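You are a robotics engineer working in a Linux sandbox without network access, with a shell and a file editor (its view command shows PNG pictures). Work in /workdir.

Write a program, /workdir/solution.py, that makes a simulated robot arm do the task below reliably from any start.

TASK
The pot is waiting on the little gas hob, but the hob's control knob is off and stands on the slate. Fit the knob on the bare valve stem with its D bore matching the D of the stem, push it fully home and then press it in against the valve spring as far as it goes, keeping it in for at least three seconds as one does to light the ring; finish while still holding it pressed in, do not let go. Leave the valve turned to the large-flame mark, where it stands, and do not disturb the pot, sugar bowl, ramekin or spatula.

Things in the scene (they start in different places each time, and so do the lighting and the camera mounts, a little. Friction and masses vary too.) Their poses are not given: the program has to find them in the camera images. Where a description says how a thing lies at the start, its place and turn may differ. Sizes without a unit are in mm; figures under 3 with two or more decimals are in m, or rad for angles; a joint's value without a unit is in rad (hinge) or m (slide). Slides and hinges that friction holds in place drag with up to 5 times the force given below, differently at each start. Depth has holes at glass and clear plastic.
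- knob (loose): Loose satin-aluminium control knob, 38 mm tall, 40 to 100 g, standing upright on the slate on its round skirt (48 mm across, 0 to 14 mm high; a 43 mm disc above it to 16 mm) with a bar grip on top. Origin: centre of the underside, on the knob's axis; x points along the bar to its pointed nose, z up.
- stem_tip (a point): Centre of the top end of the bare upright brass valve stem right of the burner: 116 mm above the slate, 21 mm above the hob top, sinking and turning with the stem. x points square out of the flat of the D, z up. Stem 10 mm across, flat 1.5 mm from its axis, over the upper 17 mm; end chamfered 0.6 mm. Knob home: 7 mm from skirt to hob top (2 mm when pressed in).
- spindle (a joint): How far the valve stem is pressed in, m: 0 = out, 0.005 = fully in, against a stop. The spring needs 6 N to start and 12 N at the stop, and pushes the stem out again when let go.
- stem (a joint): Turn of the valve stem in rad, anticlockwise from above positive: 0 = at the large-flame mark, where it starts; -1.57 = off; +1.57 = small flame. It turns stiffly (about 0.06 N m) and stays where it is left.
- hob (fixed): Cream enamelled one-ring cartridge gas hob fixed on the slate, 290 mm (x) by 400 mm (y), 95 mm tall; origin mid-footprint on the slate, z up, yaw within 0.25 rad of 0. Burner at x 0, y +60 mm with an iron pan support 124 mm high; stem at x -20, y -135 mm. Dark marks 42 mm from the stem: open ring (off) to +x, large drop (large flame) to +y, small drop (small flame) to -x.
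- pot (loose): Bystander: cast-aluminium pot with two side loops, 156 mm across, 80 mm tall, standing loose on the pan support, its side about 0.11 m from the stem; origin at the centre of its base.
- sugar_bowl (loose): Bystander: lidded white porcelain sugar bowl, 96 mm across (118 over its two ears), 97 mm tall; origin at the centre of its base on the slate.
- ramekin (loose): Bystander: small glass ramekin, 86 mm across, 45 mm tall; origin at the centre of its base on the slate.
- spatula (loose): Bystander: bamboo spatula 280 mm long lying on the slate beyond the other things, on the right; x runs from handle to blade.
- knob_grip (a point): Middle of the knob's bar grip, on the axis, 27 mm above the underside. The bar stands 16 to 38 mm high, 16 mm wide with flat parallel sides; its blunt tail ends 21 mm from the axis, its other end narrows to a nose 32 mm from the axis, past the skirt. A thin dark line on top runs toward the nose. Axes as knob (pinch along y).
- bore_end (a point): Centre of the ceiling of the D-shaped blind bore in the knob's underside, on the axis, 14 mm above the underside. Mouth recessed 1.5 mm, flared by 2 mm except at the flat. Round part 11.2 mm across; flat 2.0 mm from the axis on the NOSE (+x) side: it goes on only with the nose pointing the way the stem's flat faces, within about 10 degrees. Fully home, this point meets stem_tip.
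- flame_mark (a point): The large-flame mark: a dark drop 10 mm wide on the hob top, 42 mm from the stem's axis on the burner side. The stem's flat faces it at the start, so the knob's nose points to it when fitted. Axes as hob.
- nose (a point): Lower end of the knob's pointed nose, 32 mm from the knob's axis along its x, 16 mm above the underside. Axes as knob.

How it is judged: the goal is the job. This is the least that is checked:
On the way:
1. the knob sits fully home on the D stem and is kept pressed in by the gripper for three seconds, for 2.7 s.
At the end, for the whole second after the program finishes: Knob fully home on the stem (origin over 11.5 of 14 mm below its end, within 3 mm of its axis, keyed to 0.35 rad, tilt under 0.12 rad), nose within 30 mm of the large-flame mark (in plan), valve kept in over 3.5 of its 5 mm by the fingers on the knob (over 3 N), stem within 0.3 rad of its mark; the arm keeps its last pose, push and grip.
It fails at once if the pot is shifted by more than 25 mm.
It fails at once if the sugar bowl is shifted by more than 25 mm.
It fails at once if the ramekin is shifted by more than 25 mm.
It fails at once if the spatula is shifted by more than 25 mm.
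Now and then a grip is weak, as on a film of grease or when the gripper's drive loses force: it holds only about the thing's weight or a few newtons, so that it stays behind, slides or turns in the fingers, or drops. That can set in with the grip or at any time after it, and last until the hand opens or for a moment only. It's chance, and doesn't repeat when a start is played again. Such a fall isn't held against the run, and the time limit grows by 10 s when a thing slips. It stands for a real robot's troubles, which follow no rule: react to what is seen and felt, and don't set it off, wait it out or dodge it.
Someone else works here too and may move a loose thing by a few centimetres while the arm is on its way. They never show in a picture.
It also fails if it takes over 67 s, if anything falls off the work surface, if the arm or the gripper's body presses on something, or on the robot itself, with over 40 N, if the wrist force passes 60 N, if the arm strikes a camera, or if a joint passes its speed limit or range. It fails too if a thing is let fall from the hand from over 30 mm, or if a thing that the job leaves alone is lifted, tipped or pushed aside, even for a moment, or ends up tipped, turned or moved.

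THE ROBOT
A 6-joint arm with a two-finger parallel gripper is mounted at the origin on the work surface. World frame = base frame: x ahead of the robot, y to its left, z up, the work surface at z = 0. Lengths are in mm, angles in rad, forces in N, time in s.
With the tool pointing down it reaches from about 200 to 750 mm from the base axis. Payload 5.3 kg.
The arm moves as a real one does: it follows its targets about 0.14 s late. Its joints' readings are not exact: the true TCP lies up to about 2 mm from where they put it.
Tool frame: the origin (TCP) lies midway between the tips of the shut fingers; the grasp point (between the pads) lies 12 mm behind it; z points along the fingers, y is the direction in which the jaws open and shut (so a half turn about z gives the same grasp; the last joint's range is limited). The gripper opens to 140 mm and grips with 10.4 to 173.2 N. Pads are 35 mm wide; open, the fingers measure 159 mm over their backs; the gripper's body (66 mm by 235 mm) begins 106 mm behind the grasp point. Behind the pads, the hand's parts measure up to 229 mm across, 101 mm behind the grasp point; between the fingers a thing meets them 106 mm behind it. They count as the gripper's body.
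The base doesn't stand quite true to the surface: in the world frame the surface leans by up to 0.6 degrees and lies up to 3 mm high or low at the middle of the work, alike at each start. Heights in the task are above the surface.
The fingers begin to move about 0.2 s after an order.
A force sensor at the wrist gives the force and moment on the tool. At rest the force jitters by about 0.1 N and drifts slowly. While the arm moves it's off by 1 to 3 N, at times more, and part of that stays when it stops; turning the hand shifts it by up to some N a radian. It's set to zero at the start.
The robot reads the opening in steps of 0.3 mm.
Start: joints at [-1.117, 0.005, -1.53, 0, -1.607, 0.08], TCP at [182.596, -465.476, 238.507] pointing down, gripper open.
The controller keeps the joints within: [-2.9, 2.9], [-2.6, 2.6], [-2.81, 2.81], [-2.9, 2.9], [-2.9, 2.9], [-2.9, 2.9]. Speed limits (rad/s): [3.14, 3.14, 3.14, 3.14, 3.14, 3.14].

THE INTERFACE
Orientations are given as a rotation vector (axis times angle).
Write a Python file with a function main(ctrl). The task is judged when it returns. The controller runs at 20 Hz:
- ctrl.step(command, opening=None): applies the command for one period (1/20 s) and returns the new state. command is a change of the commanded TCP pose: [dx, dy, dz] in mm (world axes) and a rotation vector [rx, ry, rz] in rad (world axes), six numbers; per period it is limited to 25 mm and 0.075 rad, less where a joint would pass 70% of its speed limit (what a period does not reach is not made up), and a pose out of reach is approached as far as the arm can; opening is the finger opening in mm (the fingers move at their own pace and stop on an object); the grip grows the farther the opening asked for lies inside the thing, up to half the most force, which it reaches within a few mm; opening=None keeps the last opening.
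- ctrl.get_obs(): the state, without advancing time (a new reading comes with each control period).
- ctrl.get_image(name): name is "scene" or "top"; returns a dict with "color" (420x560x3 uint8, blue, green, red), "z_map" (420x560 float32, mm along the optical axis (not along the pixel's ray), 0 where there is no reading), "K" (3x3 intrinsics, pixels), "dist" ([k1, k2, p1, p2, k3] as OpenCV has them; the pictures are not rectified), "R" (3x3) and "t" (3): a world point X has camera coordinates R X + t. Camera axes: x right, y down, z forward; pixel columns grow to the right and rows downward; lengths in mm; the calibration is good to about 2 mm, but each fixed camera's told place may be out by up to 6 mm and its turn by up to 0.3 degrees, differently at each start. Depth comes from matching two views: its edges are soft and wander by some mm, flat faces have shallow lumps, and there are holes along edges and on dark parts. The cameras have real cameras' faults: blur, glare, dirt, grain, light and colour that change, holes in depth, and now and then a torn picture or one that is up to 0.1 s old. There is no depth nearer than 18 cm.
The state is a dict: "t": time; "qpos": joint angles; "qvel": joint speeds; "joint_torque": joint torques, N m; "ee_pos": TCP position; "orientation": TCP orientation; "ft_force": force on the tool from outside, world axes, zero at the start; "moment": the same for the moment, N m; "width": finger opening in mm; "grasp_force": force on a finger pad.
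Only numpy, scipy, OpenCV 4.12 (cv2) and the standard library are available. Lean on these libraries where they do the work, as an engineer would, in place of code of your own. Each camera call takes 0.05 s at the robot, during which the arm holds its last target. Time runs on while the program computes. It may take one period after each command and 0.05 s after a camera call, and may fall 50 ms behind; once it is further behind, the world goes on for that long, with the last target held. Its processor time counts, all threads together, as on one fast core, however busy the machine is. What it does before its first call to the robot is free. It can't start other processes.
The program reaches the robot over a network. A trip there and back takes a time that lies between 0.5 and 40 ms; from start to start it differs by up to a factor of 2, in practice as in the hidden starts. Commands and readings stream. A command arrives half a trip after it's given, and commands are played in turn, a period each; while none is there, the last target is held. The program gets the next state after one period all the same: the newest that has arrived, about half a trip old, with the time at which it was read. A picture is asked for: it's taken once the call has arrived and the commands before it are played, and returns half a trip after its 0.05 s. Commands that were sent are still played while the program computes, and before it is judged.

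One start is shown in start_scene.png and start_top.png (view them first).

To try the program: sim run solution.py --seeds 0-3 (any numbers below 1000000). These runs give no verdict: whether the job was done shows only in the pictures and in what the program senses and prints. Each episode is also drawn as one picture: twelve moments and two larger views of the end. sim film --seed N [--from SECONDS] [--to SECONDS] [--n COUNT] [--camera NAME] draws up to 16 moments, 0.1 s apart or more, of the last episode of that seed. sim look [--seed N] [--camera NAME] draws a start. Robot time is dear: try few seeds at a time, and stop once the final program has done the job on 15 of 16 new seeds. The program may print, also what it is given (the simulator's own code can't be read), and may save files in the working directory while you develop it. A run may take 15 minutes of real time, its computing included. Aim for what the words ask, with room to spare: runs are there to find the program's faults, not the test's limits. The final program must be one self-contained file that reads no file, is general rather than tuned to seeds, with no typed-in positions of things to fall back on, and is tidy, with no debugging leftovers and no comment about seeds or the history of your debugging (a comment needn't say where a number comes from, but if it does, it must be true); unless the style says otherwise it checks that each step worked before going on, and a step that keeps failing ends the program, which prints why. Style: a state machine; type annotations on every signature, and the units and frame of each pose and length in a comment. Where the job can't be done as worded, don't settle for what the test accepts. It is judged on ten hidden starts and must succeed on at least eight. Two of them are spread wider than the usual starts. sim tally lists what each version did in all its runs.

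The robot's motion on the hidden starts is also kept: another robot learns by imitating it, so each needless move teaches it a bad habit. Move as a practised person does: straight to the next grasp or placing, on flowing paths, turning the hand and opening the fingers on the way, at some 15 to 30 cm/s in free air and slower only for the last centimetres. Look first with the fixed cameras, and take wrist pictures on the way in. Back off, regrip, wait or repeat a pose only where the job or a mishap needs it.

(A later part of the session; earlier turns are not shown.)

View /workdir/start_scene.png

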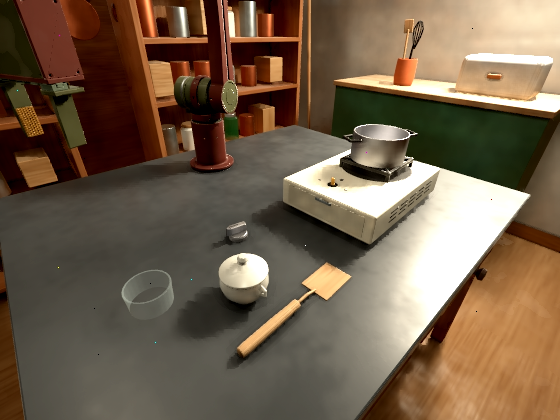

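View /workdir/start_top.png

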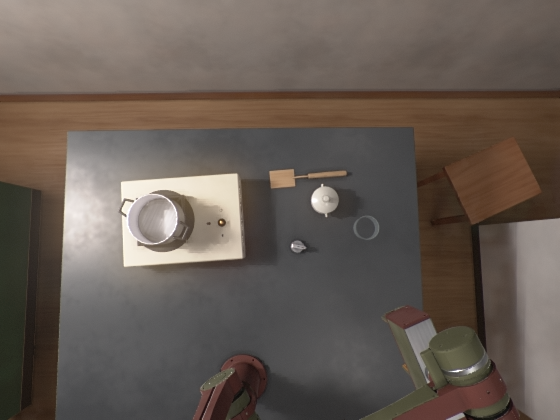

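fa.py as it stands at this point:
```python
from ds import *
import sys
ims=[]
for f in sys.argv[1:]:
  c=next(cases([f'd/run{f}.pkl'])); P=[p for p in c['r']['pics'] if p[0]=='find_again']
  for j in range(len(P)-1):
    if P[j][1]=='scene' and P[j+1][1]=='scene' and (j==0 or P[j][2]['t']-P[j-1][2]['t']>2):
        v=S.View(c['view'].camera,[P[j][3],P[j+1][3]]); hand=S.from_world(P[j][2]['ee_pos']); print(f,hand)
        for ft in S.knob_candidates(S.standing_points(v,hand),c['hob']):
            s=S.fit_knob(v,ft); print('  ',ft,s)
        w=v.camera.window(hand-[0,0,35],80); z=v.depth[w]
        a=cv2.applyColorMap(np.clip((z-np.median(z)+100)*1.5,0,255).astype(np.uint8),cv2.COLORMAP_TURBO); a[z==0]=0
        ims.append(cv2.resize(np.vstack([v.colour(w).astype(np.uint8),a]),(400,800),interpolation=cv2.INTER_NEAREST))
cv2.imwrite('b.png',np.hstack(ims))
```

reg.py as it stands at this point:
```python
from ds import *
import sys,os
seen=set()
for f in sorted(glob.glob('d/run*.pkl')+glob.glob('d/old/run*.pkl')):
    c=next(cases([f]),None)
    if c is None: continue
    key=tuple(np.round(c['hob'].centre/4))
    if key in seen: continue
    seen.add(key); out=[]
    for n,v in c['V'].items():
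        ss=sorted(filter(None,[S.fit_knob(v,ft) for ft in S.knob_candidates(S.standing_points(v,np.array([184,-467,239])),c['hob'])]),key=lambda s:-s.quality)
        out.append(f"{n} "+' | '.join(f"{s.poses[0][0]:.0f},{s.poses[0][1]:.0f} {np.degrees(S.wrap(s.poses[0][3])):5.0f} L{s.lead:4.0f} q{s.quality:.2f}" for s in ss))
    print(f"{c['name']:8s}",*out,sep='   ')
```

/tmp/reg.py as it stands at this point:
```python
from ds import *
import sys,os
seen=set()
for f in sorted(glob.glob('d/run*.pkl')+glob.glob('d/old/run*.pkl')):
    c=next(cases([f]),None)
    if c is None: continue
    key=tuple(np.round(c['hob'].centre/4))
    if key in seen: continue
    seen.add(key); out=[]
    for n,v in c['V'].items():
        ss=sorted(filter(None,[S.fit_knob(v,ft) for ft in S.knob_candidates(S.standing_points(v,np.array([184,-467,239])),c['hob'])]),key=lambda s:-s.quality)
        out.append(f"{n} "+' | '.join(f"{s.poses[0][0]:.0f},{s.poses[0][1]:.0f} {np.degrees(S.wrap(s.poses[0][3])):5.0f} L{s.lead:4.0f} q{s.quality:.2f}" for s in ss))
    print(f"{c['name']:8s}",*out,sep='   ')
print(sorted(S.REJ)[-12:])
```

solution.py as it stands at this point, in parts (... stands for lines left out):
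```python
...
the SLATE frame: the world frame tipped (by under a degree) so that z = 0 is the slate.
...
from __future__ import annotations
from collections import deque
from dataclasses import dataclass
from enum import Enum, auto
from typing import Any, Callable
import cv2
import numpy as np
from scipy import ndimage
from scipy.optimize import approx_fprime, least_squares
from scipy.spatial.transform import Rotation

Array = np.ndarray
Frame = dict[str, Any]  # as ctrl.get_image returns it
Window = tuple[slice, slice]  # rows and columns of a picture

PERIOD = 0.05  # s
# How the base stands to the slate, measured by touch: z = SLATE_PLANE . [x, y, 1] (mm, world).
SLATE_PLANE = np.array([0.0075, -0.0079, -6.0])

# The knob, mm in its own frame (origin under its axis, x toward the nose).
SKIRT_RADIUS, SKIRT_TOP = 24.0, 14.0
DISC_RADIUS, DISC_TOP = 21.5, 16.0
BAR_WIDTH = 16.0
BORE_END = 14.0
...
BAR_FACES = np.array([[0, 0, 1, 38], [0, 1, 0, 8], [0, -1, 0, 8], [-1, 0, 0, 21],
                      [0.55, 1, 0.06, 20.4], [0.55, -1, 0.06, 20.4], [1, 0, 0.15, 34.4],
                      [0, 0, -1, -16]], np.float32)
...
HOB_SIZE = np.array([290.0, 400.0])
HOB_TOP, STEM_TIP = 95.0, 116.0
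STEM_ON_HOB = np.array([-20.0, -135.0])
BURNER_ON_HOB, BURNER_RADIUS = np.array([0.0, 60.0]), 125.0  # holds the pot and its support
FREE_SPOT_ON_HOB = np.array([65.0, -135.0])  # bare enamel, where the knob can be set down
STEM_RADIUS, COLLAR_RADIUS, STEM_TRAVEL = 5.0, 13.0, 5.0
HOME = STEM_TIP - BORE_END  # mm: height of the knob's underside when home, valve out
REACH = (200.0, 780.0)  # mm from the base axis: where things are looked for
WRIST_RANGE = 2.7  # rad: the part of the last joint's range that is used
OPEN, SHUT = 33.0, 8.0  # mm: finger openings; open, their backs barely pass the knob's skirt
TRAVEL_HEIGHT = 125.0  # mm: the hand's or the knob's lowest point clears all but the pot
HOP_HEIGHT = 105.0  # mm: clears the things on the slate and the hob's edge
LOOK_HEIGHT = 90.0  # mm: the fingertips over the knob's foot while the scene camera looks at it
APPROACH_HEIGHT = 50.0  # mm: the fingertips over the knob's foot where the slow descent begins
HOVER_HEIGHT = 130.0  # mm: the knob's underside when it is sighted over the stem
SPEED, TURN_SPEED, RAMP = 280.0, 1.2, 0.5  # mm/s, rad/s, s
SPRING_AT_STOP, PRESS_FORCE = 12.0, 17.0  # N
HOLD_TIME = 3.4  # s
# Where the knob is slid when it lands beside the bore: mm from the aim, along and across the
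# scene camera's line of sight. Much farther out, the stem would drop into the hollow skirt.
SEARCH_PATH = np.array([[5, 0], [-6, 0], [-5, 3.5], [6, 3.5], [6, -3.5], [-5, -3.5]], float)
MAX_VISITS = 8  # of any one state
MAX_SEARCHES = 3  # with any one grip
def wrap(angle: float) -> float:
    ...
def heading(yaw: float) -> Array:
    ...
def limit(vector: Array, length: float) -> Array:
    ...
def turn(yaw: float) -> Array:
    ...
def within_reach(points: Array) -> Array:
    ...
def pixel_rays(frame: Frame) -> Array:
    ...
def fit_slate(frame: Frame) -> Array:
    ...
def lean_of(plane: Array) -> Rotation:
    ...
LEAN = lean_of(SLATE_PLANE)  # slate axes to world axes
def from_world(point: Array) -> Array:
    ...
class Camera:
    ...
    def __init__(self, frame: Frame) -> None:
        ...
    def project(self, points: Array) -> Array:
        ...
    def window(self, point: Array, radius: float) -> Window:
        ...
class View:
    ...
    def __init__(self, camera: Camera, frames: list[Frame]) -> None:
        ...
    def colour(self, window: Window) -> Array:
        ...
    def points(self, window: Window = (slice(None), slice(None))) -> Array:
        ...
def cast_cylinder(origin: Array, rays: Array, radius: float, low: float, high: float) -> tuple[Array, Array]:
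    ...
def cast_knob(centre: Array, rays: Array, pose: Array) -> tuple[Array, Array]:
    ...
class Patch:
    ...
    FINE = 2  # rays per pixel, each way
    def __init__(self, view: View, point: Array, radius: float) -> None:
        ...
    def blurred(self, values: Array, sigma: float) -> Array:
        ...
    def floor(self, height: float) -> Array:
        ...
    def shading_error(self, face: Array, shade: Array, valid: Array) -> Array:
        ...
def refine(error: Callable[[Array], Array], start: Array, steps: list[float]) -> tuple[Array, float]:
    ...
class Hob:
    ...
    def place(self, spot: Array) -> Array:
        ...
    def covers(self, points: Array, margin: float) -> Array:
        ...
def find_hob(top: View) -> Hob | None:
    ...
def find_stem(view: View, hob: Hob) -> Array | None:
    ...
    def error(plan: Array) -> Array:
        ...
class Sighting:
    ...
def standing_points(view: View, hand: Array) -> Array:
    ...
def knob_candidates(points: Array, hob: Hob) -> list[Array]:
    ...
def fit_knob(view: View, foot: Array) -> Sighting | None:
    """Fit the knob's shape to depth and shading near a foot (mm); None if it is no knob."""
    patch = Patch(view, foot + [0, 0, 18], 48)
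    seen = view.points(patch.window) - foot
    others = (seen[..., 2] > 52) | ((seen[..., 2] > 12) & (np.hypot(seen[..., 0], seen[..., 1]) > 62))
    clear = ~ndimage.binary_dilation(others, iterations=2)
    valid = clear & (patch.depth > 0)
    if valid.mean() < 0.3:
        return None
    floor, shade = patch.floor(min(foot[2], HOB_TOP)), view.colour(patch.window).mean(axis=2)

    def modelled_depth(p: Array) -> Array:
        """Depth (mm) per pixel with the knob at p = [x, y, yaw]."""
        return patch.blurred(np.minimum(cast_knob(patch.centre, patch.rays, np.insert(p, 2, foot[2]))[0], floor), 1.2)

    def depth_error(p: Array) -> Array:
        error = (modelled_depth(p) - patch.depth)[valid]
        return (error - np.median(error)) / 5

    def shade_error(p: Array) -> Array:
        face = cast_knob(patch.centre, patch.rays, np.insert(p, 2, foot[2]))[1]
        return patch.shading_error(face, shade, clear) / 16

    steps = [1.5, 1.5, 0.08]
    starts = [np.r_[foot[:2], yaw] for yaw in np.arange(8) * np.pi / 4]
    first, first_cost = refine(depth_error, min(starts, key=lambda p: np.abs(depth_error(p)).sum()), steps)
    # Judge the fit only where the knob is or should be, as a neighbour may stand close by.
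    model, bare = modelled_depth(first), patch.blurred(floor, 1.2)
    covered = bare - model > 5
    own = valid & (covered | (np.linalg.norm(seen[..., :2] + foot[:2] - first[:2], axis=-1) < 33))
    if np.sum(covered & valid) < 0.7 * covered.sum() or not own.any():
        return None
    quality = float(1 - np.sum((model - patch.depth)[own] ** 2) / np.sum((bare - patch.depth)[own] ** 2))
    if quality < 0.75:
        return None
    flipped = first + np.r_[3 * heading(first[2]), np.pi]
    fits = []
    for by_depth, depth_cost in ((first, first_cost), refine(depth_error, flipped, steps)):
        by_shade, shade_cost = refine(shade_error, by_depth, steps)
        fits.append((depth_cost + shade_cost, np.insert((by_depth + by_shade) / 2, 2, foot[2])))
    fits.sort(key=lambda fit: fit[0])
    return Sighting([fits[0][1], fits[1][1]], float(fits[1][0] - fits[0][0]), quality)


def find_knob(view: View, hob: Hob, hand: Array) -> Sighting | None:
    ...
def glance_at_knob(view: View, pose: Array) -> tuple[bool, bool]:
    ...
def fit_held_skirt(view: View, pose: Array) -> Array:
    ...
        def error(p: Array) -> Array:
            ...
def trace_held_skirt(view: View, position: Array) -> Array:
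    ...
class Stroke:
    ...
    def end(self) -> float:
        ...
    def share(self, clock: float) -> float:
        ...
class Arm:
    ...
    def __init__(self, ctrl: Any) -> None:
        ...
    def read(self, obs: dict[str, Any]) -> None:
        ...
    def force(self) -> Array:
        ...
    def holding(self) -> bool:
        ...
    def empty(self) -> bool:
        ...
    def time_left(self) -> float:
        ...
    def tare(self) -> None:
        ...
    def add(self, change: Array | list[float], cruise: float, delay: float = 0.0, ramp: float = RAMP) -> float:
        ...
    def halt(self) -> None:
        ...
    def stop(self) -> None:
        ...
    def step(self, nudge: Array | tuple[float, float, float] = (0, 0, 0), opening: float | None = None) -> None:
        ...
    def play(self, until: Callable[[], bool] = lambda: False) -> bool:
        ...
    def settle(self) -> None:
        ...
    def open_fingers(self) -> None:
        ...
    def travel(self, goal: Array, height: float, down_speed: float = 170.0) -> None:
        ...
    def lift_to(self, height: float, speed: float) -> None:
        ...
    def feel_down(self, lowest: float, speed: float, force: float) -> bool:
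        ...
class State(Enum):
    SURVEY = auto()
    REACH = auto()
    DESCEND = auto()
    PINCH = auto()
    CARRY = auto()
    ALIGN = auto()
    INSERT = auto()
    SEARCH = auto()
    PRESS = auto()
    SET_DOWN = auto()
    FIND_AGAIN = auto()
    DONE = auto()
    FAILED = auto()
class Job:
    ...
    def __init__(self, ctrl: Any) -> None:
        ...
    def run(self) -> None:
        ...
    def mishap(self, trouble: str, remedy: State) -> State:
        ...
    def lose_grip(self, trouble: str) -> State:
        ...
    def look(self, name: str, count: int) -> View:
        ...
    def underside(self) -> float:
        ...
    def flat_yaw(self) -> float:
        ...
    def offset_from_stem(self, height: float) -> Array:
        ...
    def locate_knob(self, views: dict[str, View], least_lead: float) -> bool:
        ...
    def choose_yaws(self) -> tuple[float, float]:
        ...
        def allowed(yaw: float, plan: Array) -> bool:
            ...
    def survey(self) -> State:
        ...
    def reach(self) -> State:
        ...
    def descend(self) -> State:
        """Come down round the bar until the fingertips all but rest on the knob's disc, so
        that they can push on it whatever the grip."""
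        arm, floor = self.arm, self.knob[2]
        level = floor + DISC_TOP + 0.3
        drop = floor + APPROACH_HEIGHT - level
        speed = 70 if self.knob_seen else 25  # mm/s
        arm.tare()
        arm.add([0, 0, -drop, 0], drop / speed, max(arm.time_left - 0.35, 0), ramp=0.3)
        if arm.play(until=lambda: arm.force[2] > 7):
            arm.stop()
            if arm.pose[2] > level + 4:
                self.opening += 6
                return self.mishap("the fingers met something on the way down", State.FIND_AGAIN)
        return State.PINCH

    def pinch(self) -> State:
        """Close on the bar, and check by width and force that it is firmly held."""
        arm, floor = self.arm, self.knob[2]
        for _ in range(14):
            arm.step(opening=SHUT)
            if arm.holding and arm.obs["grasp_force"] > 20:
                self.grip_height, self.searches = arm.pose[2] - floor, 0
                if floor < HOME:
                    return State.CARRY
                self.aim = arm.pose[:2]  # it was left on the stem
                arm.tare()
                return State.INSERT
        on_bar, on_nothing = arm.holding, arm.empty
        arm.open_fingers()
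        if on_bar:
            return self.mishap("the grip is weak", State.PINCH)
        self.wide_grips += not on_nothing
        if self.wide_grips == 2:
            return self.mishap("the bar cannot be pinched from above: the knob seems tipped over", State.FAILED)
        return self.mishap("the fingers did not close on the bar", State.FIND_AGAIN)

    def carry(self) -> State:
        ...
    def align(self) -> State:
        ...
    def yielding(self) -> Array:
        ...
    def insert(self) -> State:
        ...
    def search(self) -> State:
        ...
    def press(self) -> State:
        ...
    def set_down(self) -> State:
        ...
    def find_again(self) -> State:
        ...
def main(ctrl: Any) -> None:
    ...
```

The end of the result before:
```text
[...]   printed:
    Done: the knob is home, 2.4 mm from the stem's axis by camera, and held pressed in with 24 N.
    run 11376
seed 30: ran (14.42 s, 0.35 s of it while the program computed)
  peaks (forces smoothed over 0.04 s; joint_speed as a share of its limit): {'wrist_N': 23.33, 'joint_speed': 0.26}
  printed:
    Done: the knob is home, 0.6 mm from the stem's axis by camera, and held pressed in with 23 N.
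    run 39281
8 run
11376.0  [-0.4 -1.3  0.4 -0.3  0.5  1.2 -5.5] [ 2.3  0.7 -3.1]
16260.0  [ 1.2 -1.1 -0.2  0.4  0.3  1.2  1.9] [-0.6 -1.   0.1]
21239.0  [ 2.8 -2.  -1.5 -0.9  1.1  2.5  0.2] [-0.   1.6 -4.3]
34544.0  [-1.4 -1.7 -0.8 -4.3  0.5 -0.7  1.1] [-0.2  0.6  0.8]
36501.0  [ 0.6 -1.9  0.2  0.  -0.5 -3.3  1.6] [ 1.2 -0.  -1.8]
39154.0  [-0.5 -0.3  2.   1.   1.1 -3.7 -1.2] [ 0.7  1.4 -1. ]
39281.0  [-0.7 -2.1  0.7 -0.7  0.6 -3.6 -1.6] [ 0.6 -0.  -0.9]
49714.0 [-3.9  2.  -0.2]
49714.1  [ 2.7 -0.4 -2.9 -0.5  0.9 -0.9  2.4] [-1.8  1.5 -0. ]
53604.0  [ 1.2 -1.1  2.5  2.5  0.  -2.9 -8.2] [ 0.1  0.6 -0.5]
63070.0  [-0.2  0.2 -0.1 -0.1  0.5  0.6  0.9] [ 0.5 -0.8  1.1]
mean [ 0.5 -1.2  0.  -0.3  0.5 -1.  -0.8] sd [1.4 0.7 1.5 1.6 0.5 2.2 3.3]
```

```bash
cd /workdir; sed -i 's/-0.0079, -6.0\]/-0.0079, -7.5]/; s/level = floor + DISC_TOP + 0.3/level = floor + DISC_TOP + 0.6/' solution.py; python3 - <<'E'
import pickle,numpy as np
np.set_printoptions(precision=1,suppress=True)
r=pickle.load(open('d/run34544.pkl','rb'))
for n,d in r['notes']: print(n,d['pose'],d['knob'],d['aim'])
print([(round(l[3]['t'],2),round(l[3]['grasp_force'])) for l in r['log'] if l[0] in('carry','align','insert','press') and l[3]['grasp_force']<80])
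E
python3 fa.py 34544
```

View /workdir/b.png

```text
survey [ 184.4 -467.1  239.    -1.2] [ 497.7 -226.2    0.     4.6] None
reach [ 495.  -227.5  113.3   -1.6] [ 497.7 -226.2    0.     4.6] None
find_again [ 185.3 -467.   238.9   -1.2] [ 518.3 -208.7    0.     4.6] None
reach [ 515.1 -209.6  111.2   -1.7] [ 518.3 -208.7    0.     4.6] None
descend [ 518.3 -208.8   19.2   -1.7] [ 518.3 -208.7    0.     4.6] None
pinch [ 518.6 -209.    16.9   -1.7] [ 518.3 -208.7    0.     4.6] None
carry [534.7  33.9 148.1   1.4] [ 518.3 -208.7    0.     4.6] None
align [536.2  34.4 135.1   1.4] [ 518.3 -208.7    0.     4.6] [536.4  34.5]
insert [535.8  34.5 116.1   1.4] [ 518.3 -208.7    0.     4.6] [536.4  34.5]
press [535.9  34.5 111.2   1.4] [ 518.3 -208.7    0.     4.6] [536.4  34.5]
[(11.82, 53), (11.88, 34), (11.93, 32), (11.97, 32), (12.03, 32), (12.07, 32), (12.12, 32), (12.18, 32), (12.22, 32), (12.28, 32), (12.32, 32), (12.38, 32), (12.43, 32), (12.47, 32), (12.53, 32), (12.57, 32), (12.62, 32), (12.68, 32), (12.72, 32), (12.78, 32), (12.82, 32), (12.88, 32), (12.93, 32), (12.97, 32), (13.03, 32), (13.07, 32), (13.12, 32), (13.18, 32), (13.22, 32), (13.28, 32), (13.32, 32), (13.38, 32), (13.43, 32), (13.47, 32), (13.53, 32), (13.57, 32), (13.62, 32), (13.68, 32), (13.72, 32), (13.78, 32), (14.06, 32), (14.11, 32), (14.16, 32), (14.21, 32), (14.26, 32), (14.31, 32), (14.36, 32), (14.41, 32), (14.46, 32), (14.51, 32), (14.56, 32), (14.61, 32), (14.66, 32), (14.71, 32), (14.76, 32), (14.81, 32), (14.86, 32), (14.91, 32), (14.96, 32), (15.01, 32), (15.06, 32), (15.11, 32), (15.16, 32), (15.21, 32), (15.26, 32), (15.31, 32), (15.36, 32), (15.41, 32), (15.46, 32), (15.51, 32), (15.56, 32), (15.61, 32), (15.66, 32), (15.71, 32), (15.76, 32), (15.81, 32), (15.86, 32), (15.91, 32), (15.96, 32), (16.01, 32), (16.06, 32), (16.11, 32), (16.16, 32), (16.21, 33), (16.26, 32), (16.31, 32), (16.36, 32), (16.41, 32), (16.46, 32), (16.51, 32), (16.56, 32), (16.61, 32), (16.66, 32), (16.71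, 32), (16.76, 32), (16.81, 33), (16.86, 33), (16.91, 33), (16.96, 33), (17.01, 32), (17.06, 32), (17.11, 32), (17.16, 32), (17.21, 32), (17.26, 32), (17.31, 32), (17.36, 32), (17.64, 32), (17.69, 32), (17.74, 32), (17.79, 32), (17.84, 32), (17.89, 32), (17.94, 32), (17.99, 32), (18.04, 32), (18.09, 32), (18.14, 32), (18.19, 32), (18.24, 32), (18.29, 32), (18.34, 32), (18.39, 32), (18.44, 32), (18.49, 32), (18.54, 32), (18.59, 32), (18.64, 32), (18.69, 32), (18.74, 32), (18.79, 32), (18.84, 32), (18.89, 32), (18.94, 32), (18.99, 32), (19.04, 32), (19.09, 32), (19.14, 32), (19.19, 32), (19.24, 32), (19.29, 32), (19.34, 32), (19.39, 32), (19.44, 32), (19.49, 32), (19.54, 32), (19.59, 32), (19.64, 32), (19.69, 32), (19.74, 32), (19.79, 32), (19.84, 32), (19.89, 32), (19.94, 32), (19.99, 32), (20.04, 32), (20.09, 32), (20.14, 32), (20.19, 32), (20.24, 32)]
34544 [ 498.1 -226.6   88.3]
   [536.3  29.6 102. ] None
   [ 520.9 -212.9    0. ] None
```

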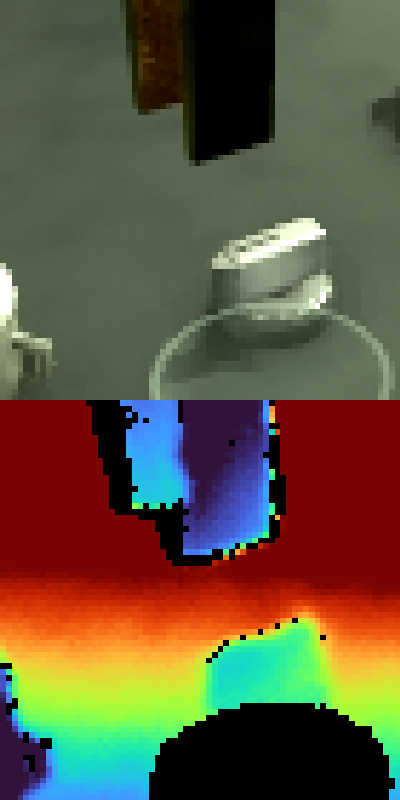

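```bash
cd /workdir; python3 - <<'E'
s=open('solution.py').read()
def rep(a,b):
    global s
    assert a in s,a
    s=s.replace(a,b)
rep("if np.sum(covered & valid) < 0.7 * covered.sum() or not own.any():","if np.sum(covered & clear) < 0.7 * covered.sum() or np.sum(covered & valid) <= 0.5 * covered.sum():")
rep('arm.obs["grasp_force"] > 20','arm.obs["grasp_force"] > FIRM_GRIP')
rep("SPRING_AT_STOP, PRESS","FIRM_GRIP = 50.0  # N on a pad\nSPRING_AT_STOP, PRESS")
open('solution.py','w').write(s)
E
python3 fa.py 34544; python3 reg.py; sed -n '1,/^class Stroke/p' solution.py; python3 -m pyflakes solution.py
```

```text
34544 [ 498.1 -226.6   88.3]
   [536.3  29.6 102. ] None
   [ 520.9 -212.9    0. ] Sighting(poses=[array([ 517.5, -207.2,    0. ,    4.6]), array([ 517.5, -211.9,    0. ,    1.5])], lead=106.06851882975275, quality=0.9784093499183655)
0.0        top 506,-327   167 L  54 q0.96   scene 503,-325   169 L  66 q0.99
1.0        top 540,-362   -23 L  80 q0.97   scene 531,-365   -18 L 205 q0.98
12444.0    top 436,-290  -118 L  31 q0.96   scene 438,-289  -108 L 244 q0.97
16260.0    top 481,-402    71 L  38 q0.95   scene 477,-406    71 L 292 q0.99
18348.0    top 540,-353    25 L  80 q0.93   scene 541,-354    27 L  51 q0.98
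2.0        top 670,-242   108 L  37 q0.88   scene 677,-249   104 L 127 q0.98
30181.0    top 443,-244    93 L  57 q0.97   scene 444,-247    92 L 116 q0.97
31438.0    top 400,-478    24 L  48 q0.98   scene 397,-480    23 L  61 q0.97
37166.0    top 441,-240   -29 L  73 q0.95   scene 450,-236   -34 L  71 q0.98
38039.0    top 398,-348     2 L  49 q0.98   scene 386,-354     0 L  58 q0.98
42306.0    top 552,-326    44 L  58 q0.97   scene 556,-330    51 L 333 q0.95
44387.0    top 437,-328  -166 L  48 q0.98   scene 451,-325  -163 L  39 q0.99
47327.0    top 602,-160   -90 L  36 q0.96   scene 604,-162   -88 L 121 q0.98
50110.0    top 487,-408    -7 L  55 q0.98   scene 490,-401    -5 L 325 q0.97
52558.0    top 593,-207   158 L  47 q0.98   scene 590,-208   156 L 128 q0.97
54270.0    top 358,-360  -133 L  21 q0.90   scene 365,-363  -136 L 159 q0.98
55609.0    top 459,-418    89 L  82 q0.96   scene 457,-412    92 L 321 q0.99
60434.0    top 522,-277   -72 L  25 q0.89   scene 531,-280   -74 L  70 q0.99
91012.0    top 549,-167  -167 L  30 q0.97   scene 550,-174  -172 L  21 q0.96
91220.0    top 485,-277    57 L  20 q0.98   scene 481,-280    58 L 263 q0.97
93717.0    top 491,-340  -104 L  42 q0.96   scene 491,-347  -104 L 202 q0.96
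21239.0    top 570,-321  -132 L  12 q0.98   scene 573,-328  -138 L 224 q0.98
34544.0    top 499,-229   -97 L  54 q0.97   scene 496,-224   -93 L 158 q0.97
36501.0    top 371,-357    92 L  38 q0.93   scene 377,-357    95 L 192 q0.98
39154.0    top 510,-312    -3 L  70 q0.94   scene 515,-312    -1 L 166 q0.98
39281.0    top 482,-404   121 L  37 q0.97   scene 488,-396   113 L 235 q0.98
53604.0    top 528,-329   163 L  23 q0.96   scene 527,-330   167 L 115 q0.99
63070.0    top 419,-406    22 L  17 q0.97   scene 425,-402    24 L 133 q0.98
"""Fit the hob's control knob on its valve stem, press it in and keep it there.

Units: mm, rad, N, s. Unless a comment says otherwise, positions, yaws and forces are in
the SLATE frame: the world frame tipped (by under a degree) so that z = 0 is the slate.
A pose is [x, y, z, yaw]. The hand always points down; its yaw is that of the tool's x axis.
"""
from __future__ import annotations

from collections import deque
from dataclasses import dataclass
from enum import Enum, auto
from typing import Any, Callable

import cv2
import numpy as np
from scipy import ndimage
from scipy.optimize import approx_fprime, least_squares
from scipy.spatial.transform import Rotation

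Array = np.ndarray
Frame = dict[str, Any]  # as ctrl.get_image returns it
Window = tuple[slice, slice]  # rows and columns of a picture

PERIOD = 0.05  # s
# How the base stands to the slate, measured by touch: z = SLATE_PLANE . [x, y, 1] (mm, world).
SLATE_PLANE = np.array([0.0075, -0.0079, -7.5])

# The knob, mm in its own frame (origin under its axis, x toward the nose).
SKIRT_RADIUS, SKIRT_TOP = 24.0, 14.0
DISC_RADIUS, DISC_TOP = 21.5, 16.0
BAR_WIDTH = 16.0
BORE_END = 14.0
# The bar as half-spaces: rows [a, b, c, d] with a x + b y + c z <= d.
BAR_FACES = np.array([[0, 0, 1, 38], [0, 1, 0, 8], [0, -1, 0, 8], [-1, 0, 0, 21],
                      [0.55, 1, 0.06, 20.4], [0.55, -1, 0.06, 20.4], [1, 0, 0.15, 34.4],
                      [0, 0, -1, -16]], np.float32)

# The hob, mm in its own frame (origin mid-footprint on the slate).
HOB_SIZE = np.array([290.0, 400.0])
HOB_TOP, STEM_TIP = 95.0, 116.0
STEM_ON_HOB = np.array([-20.0, -135.0])
BURNER_ON_HOB, BURNER_RADIUS = np.array([0.0, 60.0]), 125.0  # holds the pot and its support
FREE_SPOT_ON_HOB = np.array([65.0, -135.0])  # bare enamel, where the knob can be set down
STEM_RADIUS, COLLAR_RADIUS, STEM_TRAVEL = 5.0, 13.0, 5.0
HOME = STEM_TIP - BORE_END  # mm: height of the knob's underside when home, valve out

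REACH = (200.0, 780.0)  # mm from the base axis: where things are looked for
WRIST_RANGE = 2.7  # rad: the part of the last joint's range that is used
OPEN, SHUT = 33.0, 8.0  # mm: finger openings; open, their backs barely pass the knob's skirt
TRAVEL_HEIGHT = 125.0  # mm: the hand's or the knob's lowest point clears all but the pot
HOP_HEIGHT = 105.0  # mm: clears the things on the slate and the hob's edge
LOOK_HEIGHT = 90.0  # mm: the fingertips over the knob's foot while the scene camera looks at it
APPROACH_HEIGHT = 50.0  # mm: the fingertips over the knob's foot where the slow descent begins
HOVER_HEIGHT = 130.0  # mm: the knob's underside when it is sighted over the stem
SPEED, TURN_SPEED, RAMP = 280.0, 1.2, 0.5  # mm/s, rad/s, s
FIRM_GRIP = 50.0  # N on a pad
SPRING_AT_STOP, PRESS_FORCE = 12.0, 17.0  # N
HOLD_TIME = 3.4  # s
# Where the knob is slid when it lands beside the bore: mm from the aim, along and across the
# scene camera's line of sight. Much farther out, the stem would drop into the hollow skirt.
SEARCH_PATH = np.array([[5, 0], [-6, 0], [-5, 3.5], [6, 3.5], [6, -3.5], [-5, -3.5]], float)
MAX_VISITS = 8  # of any one state
MAX_SEARCHES = 3  # with any one grip


def wrap(angle: float) -> float:
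    """The same angle in -pi..pi (rad)."""
    return (angle + np.pi) % (2 * np.pi) - np.pi


def heading(yaw: float) -> Array:
    """Unit vector in plan at a yaw (rad)."""
    return np.array([np.cos(yaw), np.sin(yaw)])


def limit(vector: Array, length: float) -> Array:
    """A vector shortened, if need be, to a length."""
    return vector * min(1.0, length / max(np.linalg.norm(vector), 1e-9))


def turn(yaw: float) -> Array:
    """Matrix of a turn about z (rad)."""
    c, s = np.cos(yaw), np.sin(yaw)
    return np.array([[c, -s, 0], [s, c, 0], [0, 0, 1]])


# --------------------------------------------------------------------------- cameras

def within_reach(points: Array) -> Array:
    """Which points (mm) lie ahead of the base and within the arm's reach in plan."""
    radius = np.hypot(points[..., 0], points[..., 1])
    return (radius > REACH[0]) & (radius < REACH[1]) & (points[..., 0] > 100)


def pixel_rays(frame: Frame) -> Array:
    """Each pixel's ray in camera axes, per mm of depth."""
    x, y = cv2.initInverseRectificationMap(frame["K"], np.asarray(frame["dist"], float), None, np.eye(3),
                                           frame["z_map"].shape[::-1], cv2.CV_32FC1)
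    return np.dstack([x, y, np.ones_like(x)])


def fit_slate(frame: Frame) -> Array:
    """The slate as one frame shows it: z = plane . [x, y, 1] (mm, world)."""
    depth = frame["z_map"][::4, ::4]
    points = ((pixel_rays(frame)[::4, ::4] * depth[..., None])[depth > 0] - frame["t"]) @ frame["R"]
    points = points[within_reach(points) & (np.abs(points[:, 2]) < 30)]
    design = np.c_[points[:, :2], np.ones(len(points))]
    inliers = np.ones(len(points), bool)
    for _ in range(4):
        plane = np.linalg.lstsq(design[inliers], points[inliers, 2], rcond=None)[0]
        error = points[:, 2] - design @ plane
        inliers = np.abs(error) < 2.5 * error[inliers].std()
    return plane


def lean_of(plane: Array) -> Rotation:
    """The small turn that takes the z axis to the normal of z = plane . [x, y, 1]."""
    return Rotation.from_rotvec([plane[1], -plane[0], 0.0])


LEAN = lean_of(SLATE_PLANE)  # slate axes to world axes


def from_world(point: Array) -> Array:
    """A world point (mm) in the slate frame."""
    return LEAN.inv().apply(point - [0, 0, SLATE_PLANE[2]])


class Camera:
    """A fixed camera whose told tilt and height are put right by the slate plane that it sees."""

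    def __init__(self, frame: Frame) -> None:
        plane = fit_slate(frame)
        self.matrix, self.dist = frame["K"], np.asarray(frame["dist"], float)
        told = -frame["R"].T @ frame["t"]  # mm, world
        self.centre = np.r_[from_world(told)[:2], told[2] - plane @ [*told[:2], 1]]  # mm
        self.rotation = frame["R"] @ lean_of(plane).as_matrix()  # slate axes to camera axes
        self.rays = pixel_rays(frame) @ self.rotation.astype(np.float32)  # per mm of depth

    def project(self, points: Array) -> Array:
        """Pixels (column, row) of points (mm)."""
        return cv2.projectPoints(np.reshape(points, (-1, 3)).astype(float),
                                 cv2.Rodrigues(self.rotation)[0], -self.rotation @ self.centre,
                                 self.matrix, self.dist)[0].reshape(-1, 2)

    def window(self, point: Array, radius: float) -> Window:
        """The part of the picture within a radius (mm) of a point (mm)."""
        half = radius * self.matrix[0, 0] / (self.rotation[2] @ (point - self.centre))
        size = np.array(self.rays.shape[1::-1])
        pixel = self.project(point)[0]
        low = np.clip(np.round(pixel - half), 0, size - 4).astype(int)
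        high = np.clip(np.round(pixel + half), low + 4, size).astype(int)
        return slice(low[1], high[1]), slice(low[0], high[0])


class View:
    """Several frames of one camera merged, which evens out grain, holes and torn frames."""

    def __init__(self, camera: Camera, frames: list[Frame]) -> None:
        self.camera, self.frames = camera, frames
        depths = np.array([frame["z_map"] for frame in frames])
        self.depth = depths.sum(axis=0) / np.maximum((depths > 0).sum(axis=0), 1).astype(np.float32)

    def colour(self, window: Window) -> Array:
        """Blue, green and red in a window."""
        return np.median([frame["color"][window] for frame in self.frames], axis=0).astype(np.float32)

    def points(self, window: Window = (slice(None), slice(None))) -> Array:
        """The point (mm) seen at each pixel of a window; NaN at holes."""
        depth = np.where(self.depth[window] > 0, self.depth[window], np.nan)
        return self.camera.centre.astype(np.float32) + self.camera.rays[window] * depth[..., None]


# --------------------------------------------------------------------------- shape models

def cast_cylinder(origin: Array, rays: Array, radius: float, low: float, high: float) -> tuple[Array, Array]:
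    """Depth (mm, inf if missed) at which falling rays (3 x N) meet a cylinder on the z axis
    between two heights (mm), and whether they meet its top."""
    slope = rays[0] ** 2 + rays[1] ** 2 + 1e-9
    nearest = -(origin[0] * rays[0] + origin[1] * rays[1]) / slope
    miss = (origin[0] + nearest * rays[0]) ** 2 + (origin[1] + nearest * rays[1]) ** 2
    half = np.sqrt(np.maximum(radius ** 2 - miss, 0) / slope)
    top, bottom = (high - origin[2]) / rays[2], (low - origin[2]) / rays[2]
    enter = np.maximum(nearest - half, top)
    return np.where(enter < np.minimum(nearest + half, bottom), enter, np.inf), enter == top


def cast_knob(centre: Array, rays: Array, pose: Array) -> tuple[Array, Array]:
    """Depth (mm, inf if missed) and face number (0 if missed) of rays (3 x N) from a camera
    centre (mm) on the knob at a pose."""
    axes = turn(pose[3]).astype(np.float32)
    origin, rays = ((centre - pose[:3]) @ axes).astype(np.float32), axes.T @ rays  # knob frame
    rate = BAR_FACES[:, :3] @ rays
    crossing = (BAR_FACES[:, 3] - BAR_FACES[:, :3] @ origin)[:, None] / np.where(rate == 0, 1e-9, rate)
    entries = np.where(rate < 0, crossing, -np.inf)
    enter = entries.max(axis=0)
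    bar = np.where(enter < np.where(rate >= 0, crossing, np.inf).min(axis=0), enter, np.inf)
    skirt, _ = cast_cylinder(origin, rays, SKIRT_RADIUS, 0, SKIRT_TOP - 2)
    disc, _ = cast_cylinder(origin, rays, DISC_RADIUS, 0, DISC_TOP)
    depth = np.minimum(bar, np.minimum(skirt, disc))
    hit = np.isfinite(depth)
    x, y, z = origin[:, None] + rays * np.where(hit, depth, 0)
    face = np.where(depth == bar, 1 + entries.argmax(axis=0), np.where(z > SKIRT_TOP - 2.1, 8 + (y > 0), 10))
    face[(face == 1) & (np.abs(y) < 1.3) & (x > 1) & (x < 22)] = 11  # the dark line
    return depth, face * hit


class Patch:
    """A window of a view, against which rendered shapes are compared."""

    FINE = 2  # rays per pixel, each way

    def __init__(self, view: View, point: Array, radius: float) -> None:
        """The window lies within a radius (mm) of a point (mm)."""
        self.view, self.centre = view, view.camera.centre
        self.window = view.camera.window(point, radius)
        self.depth = view.depth[self.window]
        fine = cv2.resize(view.camera.rays[self.window], None, fx=self.FINE, fy=self.FINE)
        self.rays = np.ascontiguousarray(fine.reshape(-1, 3).T)

    def blurred(self, values: Array, sigma: float) -> Array:
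        """Values per ray as the camera would see them, blurred by sigma pixels."""
        rows, cols = self.depth.shape
        fine = values.astype(np.float32).reshape(rows * self.FINE, cols * self.FINE, -1)
        return cv2.GaussianBlur(cv2.resize(fine, (cols, rows), interpolation=cv2.INTER_AREA), (0, 0), sigma)

    def floor(self, height: float) -> Array:
        """Depth (mm) per ray of a level surface at a height (mm)."""
        return (height - self.centre[2]) / self.rays[2]

    def shading_error(self, face: Array, shade: Array, valid: Array) -> Array:
        """What is left of a picture's shades when each face gets the shade that suits it best."""
        cover = self.blurred(np.eye(12, dtype=np.float32)[face], 0.6)[valid]
        shade = shade[valid] - shade[valid].mean()
        return cover @ np.linalg.solve(cover.T @ cover + 0.3 * np.eye(12), cover.T @ shade) - shade


def refine(error: Callable[[Array], Array], start: Array, steps: list[float]) -> tuple[Array, float]:
    """Robust least squares on a rendered shape; steps are the finite differences to use."""
    result = least_squares(error, start, lambda p: approx_fprime(p, error, np.array(steps)),
                           loss="soft_l1", x_scale=steps, max_nfev=7, ftol=2e-3)
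    return result.x, result.cost


# --------------------------------------------------------------------------- the hob

@dataclass
class Hob:
    centre: Array  # mm, in plan
    yaw: float  # rad

    def place(self, spot: Array) -> Array:
        """Plan position (mm) of a spot given in the hob's frame (mm)."""
        return self.centre + turn(self.yaw)[:2, :2] @ spot

    def covers(self, points: Array, margin: float) -> Array:
        """Which points (mm) lie over the footprint, grown by a margin (mm)."""
        local = (points[..., :2] - self.centre) @ turn(self.yaw)[:2, :2]
        return (np.abs(local) < HOB_SIZE / 2 + margin).all(axis=-1)


def find_hob(top: View) -> Hob | None:
    """The hob, from the outline of the largest level area at its height."""
    points = top.points()
    level = ndimage.binary_opening(np.abs(points[..., 2] - HOB_TOP) < 12, iterations=2)
    labels, count = ndimage.label(level)
    if count == 0:
        return None
    plan = points[labels == 1 + np.bincount(labels.ravel())[1:].argmax()][:, :2]
    centre, size, degrees = cv2.minAreaRect(np.ascontiguousarray(plan))
    if np.abs(np.sort(size) - HOB_SIZE).max() > 35:
        return None
    yaw = np.radians(degrees) + (np.pi / 2 if size[0] > size[1] else 0)
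    return Hob(np.array(centre), wrap(2 * yaw) / 2)


def find_stem(view: View, hob: Hob) -> Array | None:
    """Plan position (mm) of the stem in one view, from the dark collar round its foot."""
    camera, expected = view.camera, np.r_[hob.place(STEM_ON_HOB), HOB_TOP]
    window = camera.window(expected, 45)
    blue = np.log(view.colour(window)[..., 0] + 10)
    darkness = ndimage.gaussian_filter(blue, 5) - ndimage.gaussian_filter(blue, 2)
    rays = camera.rays[window]
    spots = camera.centre + rays * ((HOB_TOP - camera.centre[2]) / rays[..., 2:])
    darkness[np.linalg.norm(spots - expected, axis=-1) > 28] = 0
    if darkness.max() < 0.02:
        return None
    start = spots.reshape(-1, 3)[darkness.argmax()]
    patch = Patch(view, start + [0, 0, 5], 24)
    shade = view.colour(patch.window)[..., 0]

    def error(plan: Array) -> Array:
        origin = patch.centre - [*plan, 0]
        stem, tip = cast_cylinder(origin, patch.rays, STEM_RADIUS, HOB_TOP, STEM_TIP)
        collar, _ = cast_cylinder(origin, patch.rays, COLLAR_RADIUS, HOB_TOP - 0.3, HOB_TOP + 0.7)
        face = np.where(np.isfinite(stem), 2 + tip, np.isfinite(collar))
        return patch.shading_error(face, shade, np.ones(shade.shape, bool)) / 20

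    return refine(error, refine(error, start[:2], [1.5, 1.5])[0], [0.7, 0.7])[0]


# --------------------------------------------------------------------------- the knob

@dataclass
class Sighting:
    """The knob standing on a level surface, as one camera sees it."""
    poses: list[Array]  # the best pose, and the best with the nose the other way
    lead: float  # by how much the first fits better
    quality: float  # share of the relief round it that the first explains


def standing_points(view: View, hand: Array) -> Array:
    """Points (mm) of the things in a view, without the fingers at the hand's position (mm)."""
    points = view.points()
    points = points[points[..., 2] > 21]
    fingers = (np.linalg.norm(points[:, :2] - hand[:2], axis=1) < 60) & (points[:, 2] > hand[2] - 12)
    return points[within_reach(points) & ~fingers & (points[:, 2] < HOB_TOP + 60)]


def knob_candidates(points: Array, hob: Hob) -> list[Array]:
    """Feet (mm) where the knob may stand, given standing points (mm): on the stem, or under
    free-standing things of its height on the slate or on the hob."""
    cell, feet = 6.0, [np.r_[hob.place(STEM_ON_HOB), HOME]]  # mm
    bins = [np.arange(-REACH[1], REACH[1], cell)] * 2
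    off_burner = np.linalg.norm(points[:, :2] - hob.place(BURNER_ON_HOB), axis=1) > BURNER_RADIUS
    for floor, here in ((0.0, ~hob.covers(points, 18)), (HOB_TOP, hob.covers(points, 0) & off_burner)):
        plan, height = points[here, :2], points[here, 2] - floor
        fitting = (height > 21) & (height < 47)
        count, taller = (ndimage.uniform_filter(np.histogram2d(*plan[which].T, bins)[0], size) * size ** 2
                         for which, size in ((fitting, 7), ((height >= 47) & (height < 90), 11)))
        score = count - 3 * taller
        for _ in range(3):
            i, j = np.unravel_index(score.argmax(), score.shape)
            if score[i, j] < 10:
                break
            near = fitting & (np.linalg.norm(plan - [bins[0][i], bins[1][j]] - cell / 2, axis=1) < 35)
            feet.append(np.r_[np.median(plan[near], axis=0), floor])
            score[max(i - 9, 0):i + 10, max(j - 9, 0):j + 10] = 0
    return feet


def fit_knob(view: View, foot: Array) -> Sighting | None:
    """Fit the knob's shape to depth and shading near a foot (mm); None if it is no knob."""
    patch = Patch(view, foot + [0, 0, 18], 48)
    seen = view.points(patch.window) - foot
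    others = (seen[..., 2] > 52) | ((seen[..., 2] > 12) & (np.hypot(seen[..., 0], seen[..., 1]) > 62))
    clear = ~ndimage.binary_dilation(others, iterations=2)
    valid = clear & (patch.depth > 0)
    if valid.mean() < 0.3:
        return None
    floor, shade = patch.floor(min(foot[2], HOB_TOP)), view.colour(patch.window).mean(axis=2)

    def modelled_depth(p: Array) -> Array:
        """Depth (mm) per pixel with the knob at p = [x, y, yaw]."""
        return patch.blurred(np.minimum(cast_knob(patch.centre, patch.rays, np.insert(p, 2, foot[2]))[0], floor), 1.2)

    def depth_error(p: Array) -> Array:
        error = (modelled_depth(p) - patch.depth)[valid]
        return (error - np.median(error)) / 5

    def shade_error(p: Array) -> Array:
        face = cast_knob(patch.centre, patch.rays, np.insert(p, 2, foot[2]))[1]
        return patch.shading_error(face, shade, clear) / 16

    steps = [1.5, 1.5, 0.08]
    starts = [np.r_[foot[:2], yaw] for yaw in np.arange(8) * np.pi / 4]
    first, first_cost = refine(depth_error, min(starts, key=lambda p: np.abs(depth_error(p)).sum()), steps)
    # Judge the fit only where the knob is or should be, as a neighbour may stand close by.
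    model, bare = modelled_depth(first), patch.blurred(floor, 1.2)
    covered = bare - model > 5
    own = valid & (covered | (np.linalg.norm(seen[..., :2] + foot[:2] - first[:2], axis=-1) < 33))
    if np.sum(covered & clear) < 0.7 * covered.sum() or np.sum(covered & valid) <= 0.5 * covered.sum():
        return None
    quality = float(1 - np.sum((model - patch.depth)[own] ** 2) / np.sum((bare - patch.depth)[own] ** 2))
    if quality < 0.75:
        return None
    flipped = first + np.r_[3 * heading(first[2]), np.pi]
    fits = []
    for by_depth, depth_cost in ((first, first_cost), refine(depth_error, flipped, steps)):
        by_shade, shade_cost = refine(shade_error, by_depth, steps)
        fits.append((depth_cost + shade_cost, np.insert((by_depth + by_shade) / 2, 2, foot[2])))
    fits.sort(key=lambda fit: fit[0])
    return Sighting([fits[0][1], fits[1][1]], float(fits[1][0] - fits[0][0]), quality)


def find_knob(view: View, hob: Hob, hand: Array) -> Sighting | None:
    """The most knob-like thing in a view; the hand's position is in mm."""
    sightings = [fit_knob(view, foot) for foot in knob_candidates(standing_points(view, hand), hob)]
    return max(filter(None, sightings), key=lambda s: s.quality, default=None)


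def glance_at_knob(view: View, pose: Array) -> tuple[bool, bool]:
    """Whether the knob is seen at a pose, and whether the camera sees through that place.
    Neither is so when the place is hidden."""
    patch = Patch(view, pose[:3] + [0, 0, 18], 40)
    floor = patch.floor(min(pose[2], HOB_TOP))
    knob = patch.blurred(np.minimum(cast_knob(patch.centre, patch.rays, pose)[0], floor), 1.2)
    relief = patch.blurred(floor, 1.2) - knob
    behind = ((patch.depth - knob) / np.maximum(relief, 1))[relief > 18]
    return bool(np.mean(np.abs(behind) < 0.4) > 0.5), bool(np.mean(behind > 0.6) > 0.2)


def fit_held_skirt(view: View, pose: Array) -> Array:
    """Position (mm) of the knob held over the hob near a pose, from the depth of its skirt."""
    camera = view.camera
    patch = Patch(view, pose[:3] + [0, 0, 8], 55)
    far = camera.rotation[2] @ (pose[:3] - camera.centre) + 35  # mm: all beyond is background
    backdrop, rays = np.minimum(patch.floor(HOB_TOP), far), camera.rays[patch.window]
    position = pose[:3]
    for _ in range(2):
        # Where each ray passes the knob's axis tells which pixels miss the fingers and the stem.
        eye = camera.centre - position
        passing = eye - rays * ((rays[..., :2] @ eye[:2]) / (rays[..., :2] ** 2).sum(axis=-1))[..., None]
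        aside, height = np.hypot(passing[..., 0], passing[..., 1]), passing[..., 2]
        valid = ((patch.depth > 0) & (aside < 38) & (height < np.where(aside > 17, 14, 9))
                 & (height > np.where(aside > 9, -22, -6)))
        if valid.sum() < 40:
            return np.full(3, np.nan)

        def error(p: Array) -> Array:
            depth = np.minimum(cast_knob(patch.centre, patch.rays, np.r_[p, pose[3]])[0], backdrop)
            return (patch.blurred(depth, 1.0) - np.minimum(patch.depth, far))[valid] / 3

        position = refine(error, position, [1.2] * 3)[0]
    return position


def trace_held_skirt(view: View, position: Array) -> Array:
    """Plan position (mm) of the held knob, sharpened from a position (mm) by the outline of
    its skirt against the bright hob, as far as that outline shows."""
    camera = view.camera
    window = camera.window(position, 60)
    toward = camera.centre[:2] - position[:2]
    round_skirt = np.r_[[-np.pi / 2] * 3, np.linspace(-1.4, 1.4, 19), [np.pi / 2] * 3]  # rad
    rim = SKIRT_RADIUS * heading(np.arctan2(toward[1], toward[0]) + round_skirt).T
    outline = camera.project(position + np.c_[rim, np.r_[9, 6, 3, np.zeros(19), 3, 6, 9]])
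    outline -= [window[1].start, window[0].start]
    along = np.gradient(outline, axis=0)
    outward = along[:, ::-1] * [-1, 1] / np.linalg.norm(along, axis=1)[:, None]
    origin, *moved = camera.project(position + np.array([[0, 0, 0], [1, 0, 0], [0, 1, 0]]))
    pixels_per_mm = outward @ (np.array(moved) - origin).T

    offsets = np.linspace(-2.5, 2.5, 51)  # pixels outward
    shade = cv2.GaussianBlur(view.colour(window).mean(axis=2), (0, 0), 0.5)
    samples = (outline[:, None] + offsets[:, None] * outward[:, None]).astype(np.float32)
    profiles = cv2.remap(shade, samples, None, cv2.INTER_CUBIC)
    rises = profiles[:, 10:] - profiles[:, :-10]
    edges = offsets[5:-5][rises.argmax(axis=1)]
    weights = np.clip(rises.max(axis=1) / 30, 0, 1) * (np.abs(edges) < 1.9)
    edges += 0.35 * (profiles[:, -5] > 250)  # overexposed enamel eats into the outline
    shift = least_squares(lambda d: np.r_[weights * (pixels_per_mm @ d - edges) / 0.4, d / 2.5],
                          np.zeros(2), loss="cauchy").x
    return position[:2] + shift


# --------------------------------------------------------------------------- the arm

@dataclass
class Stroke:
```

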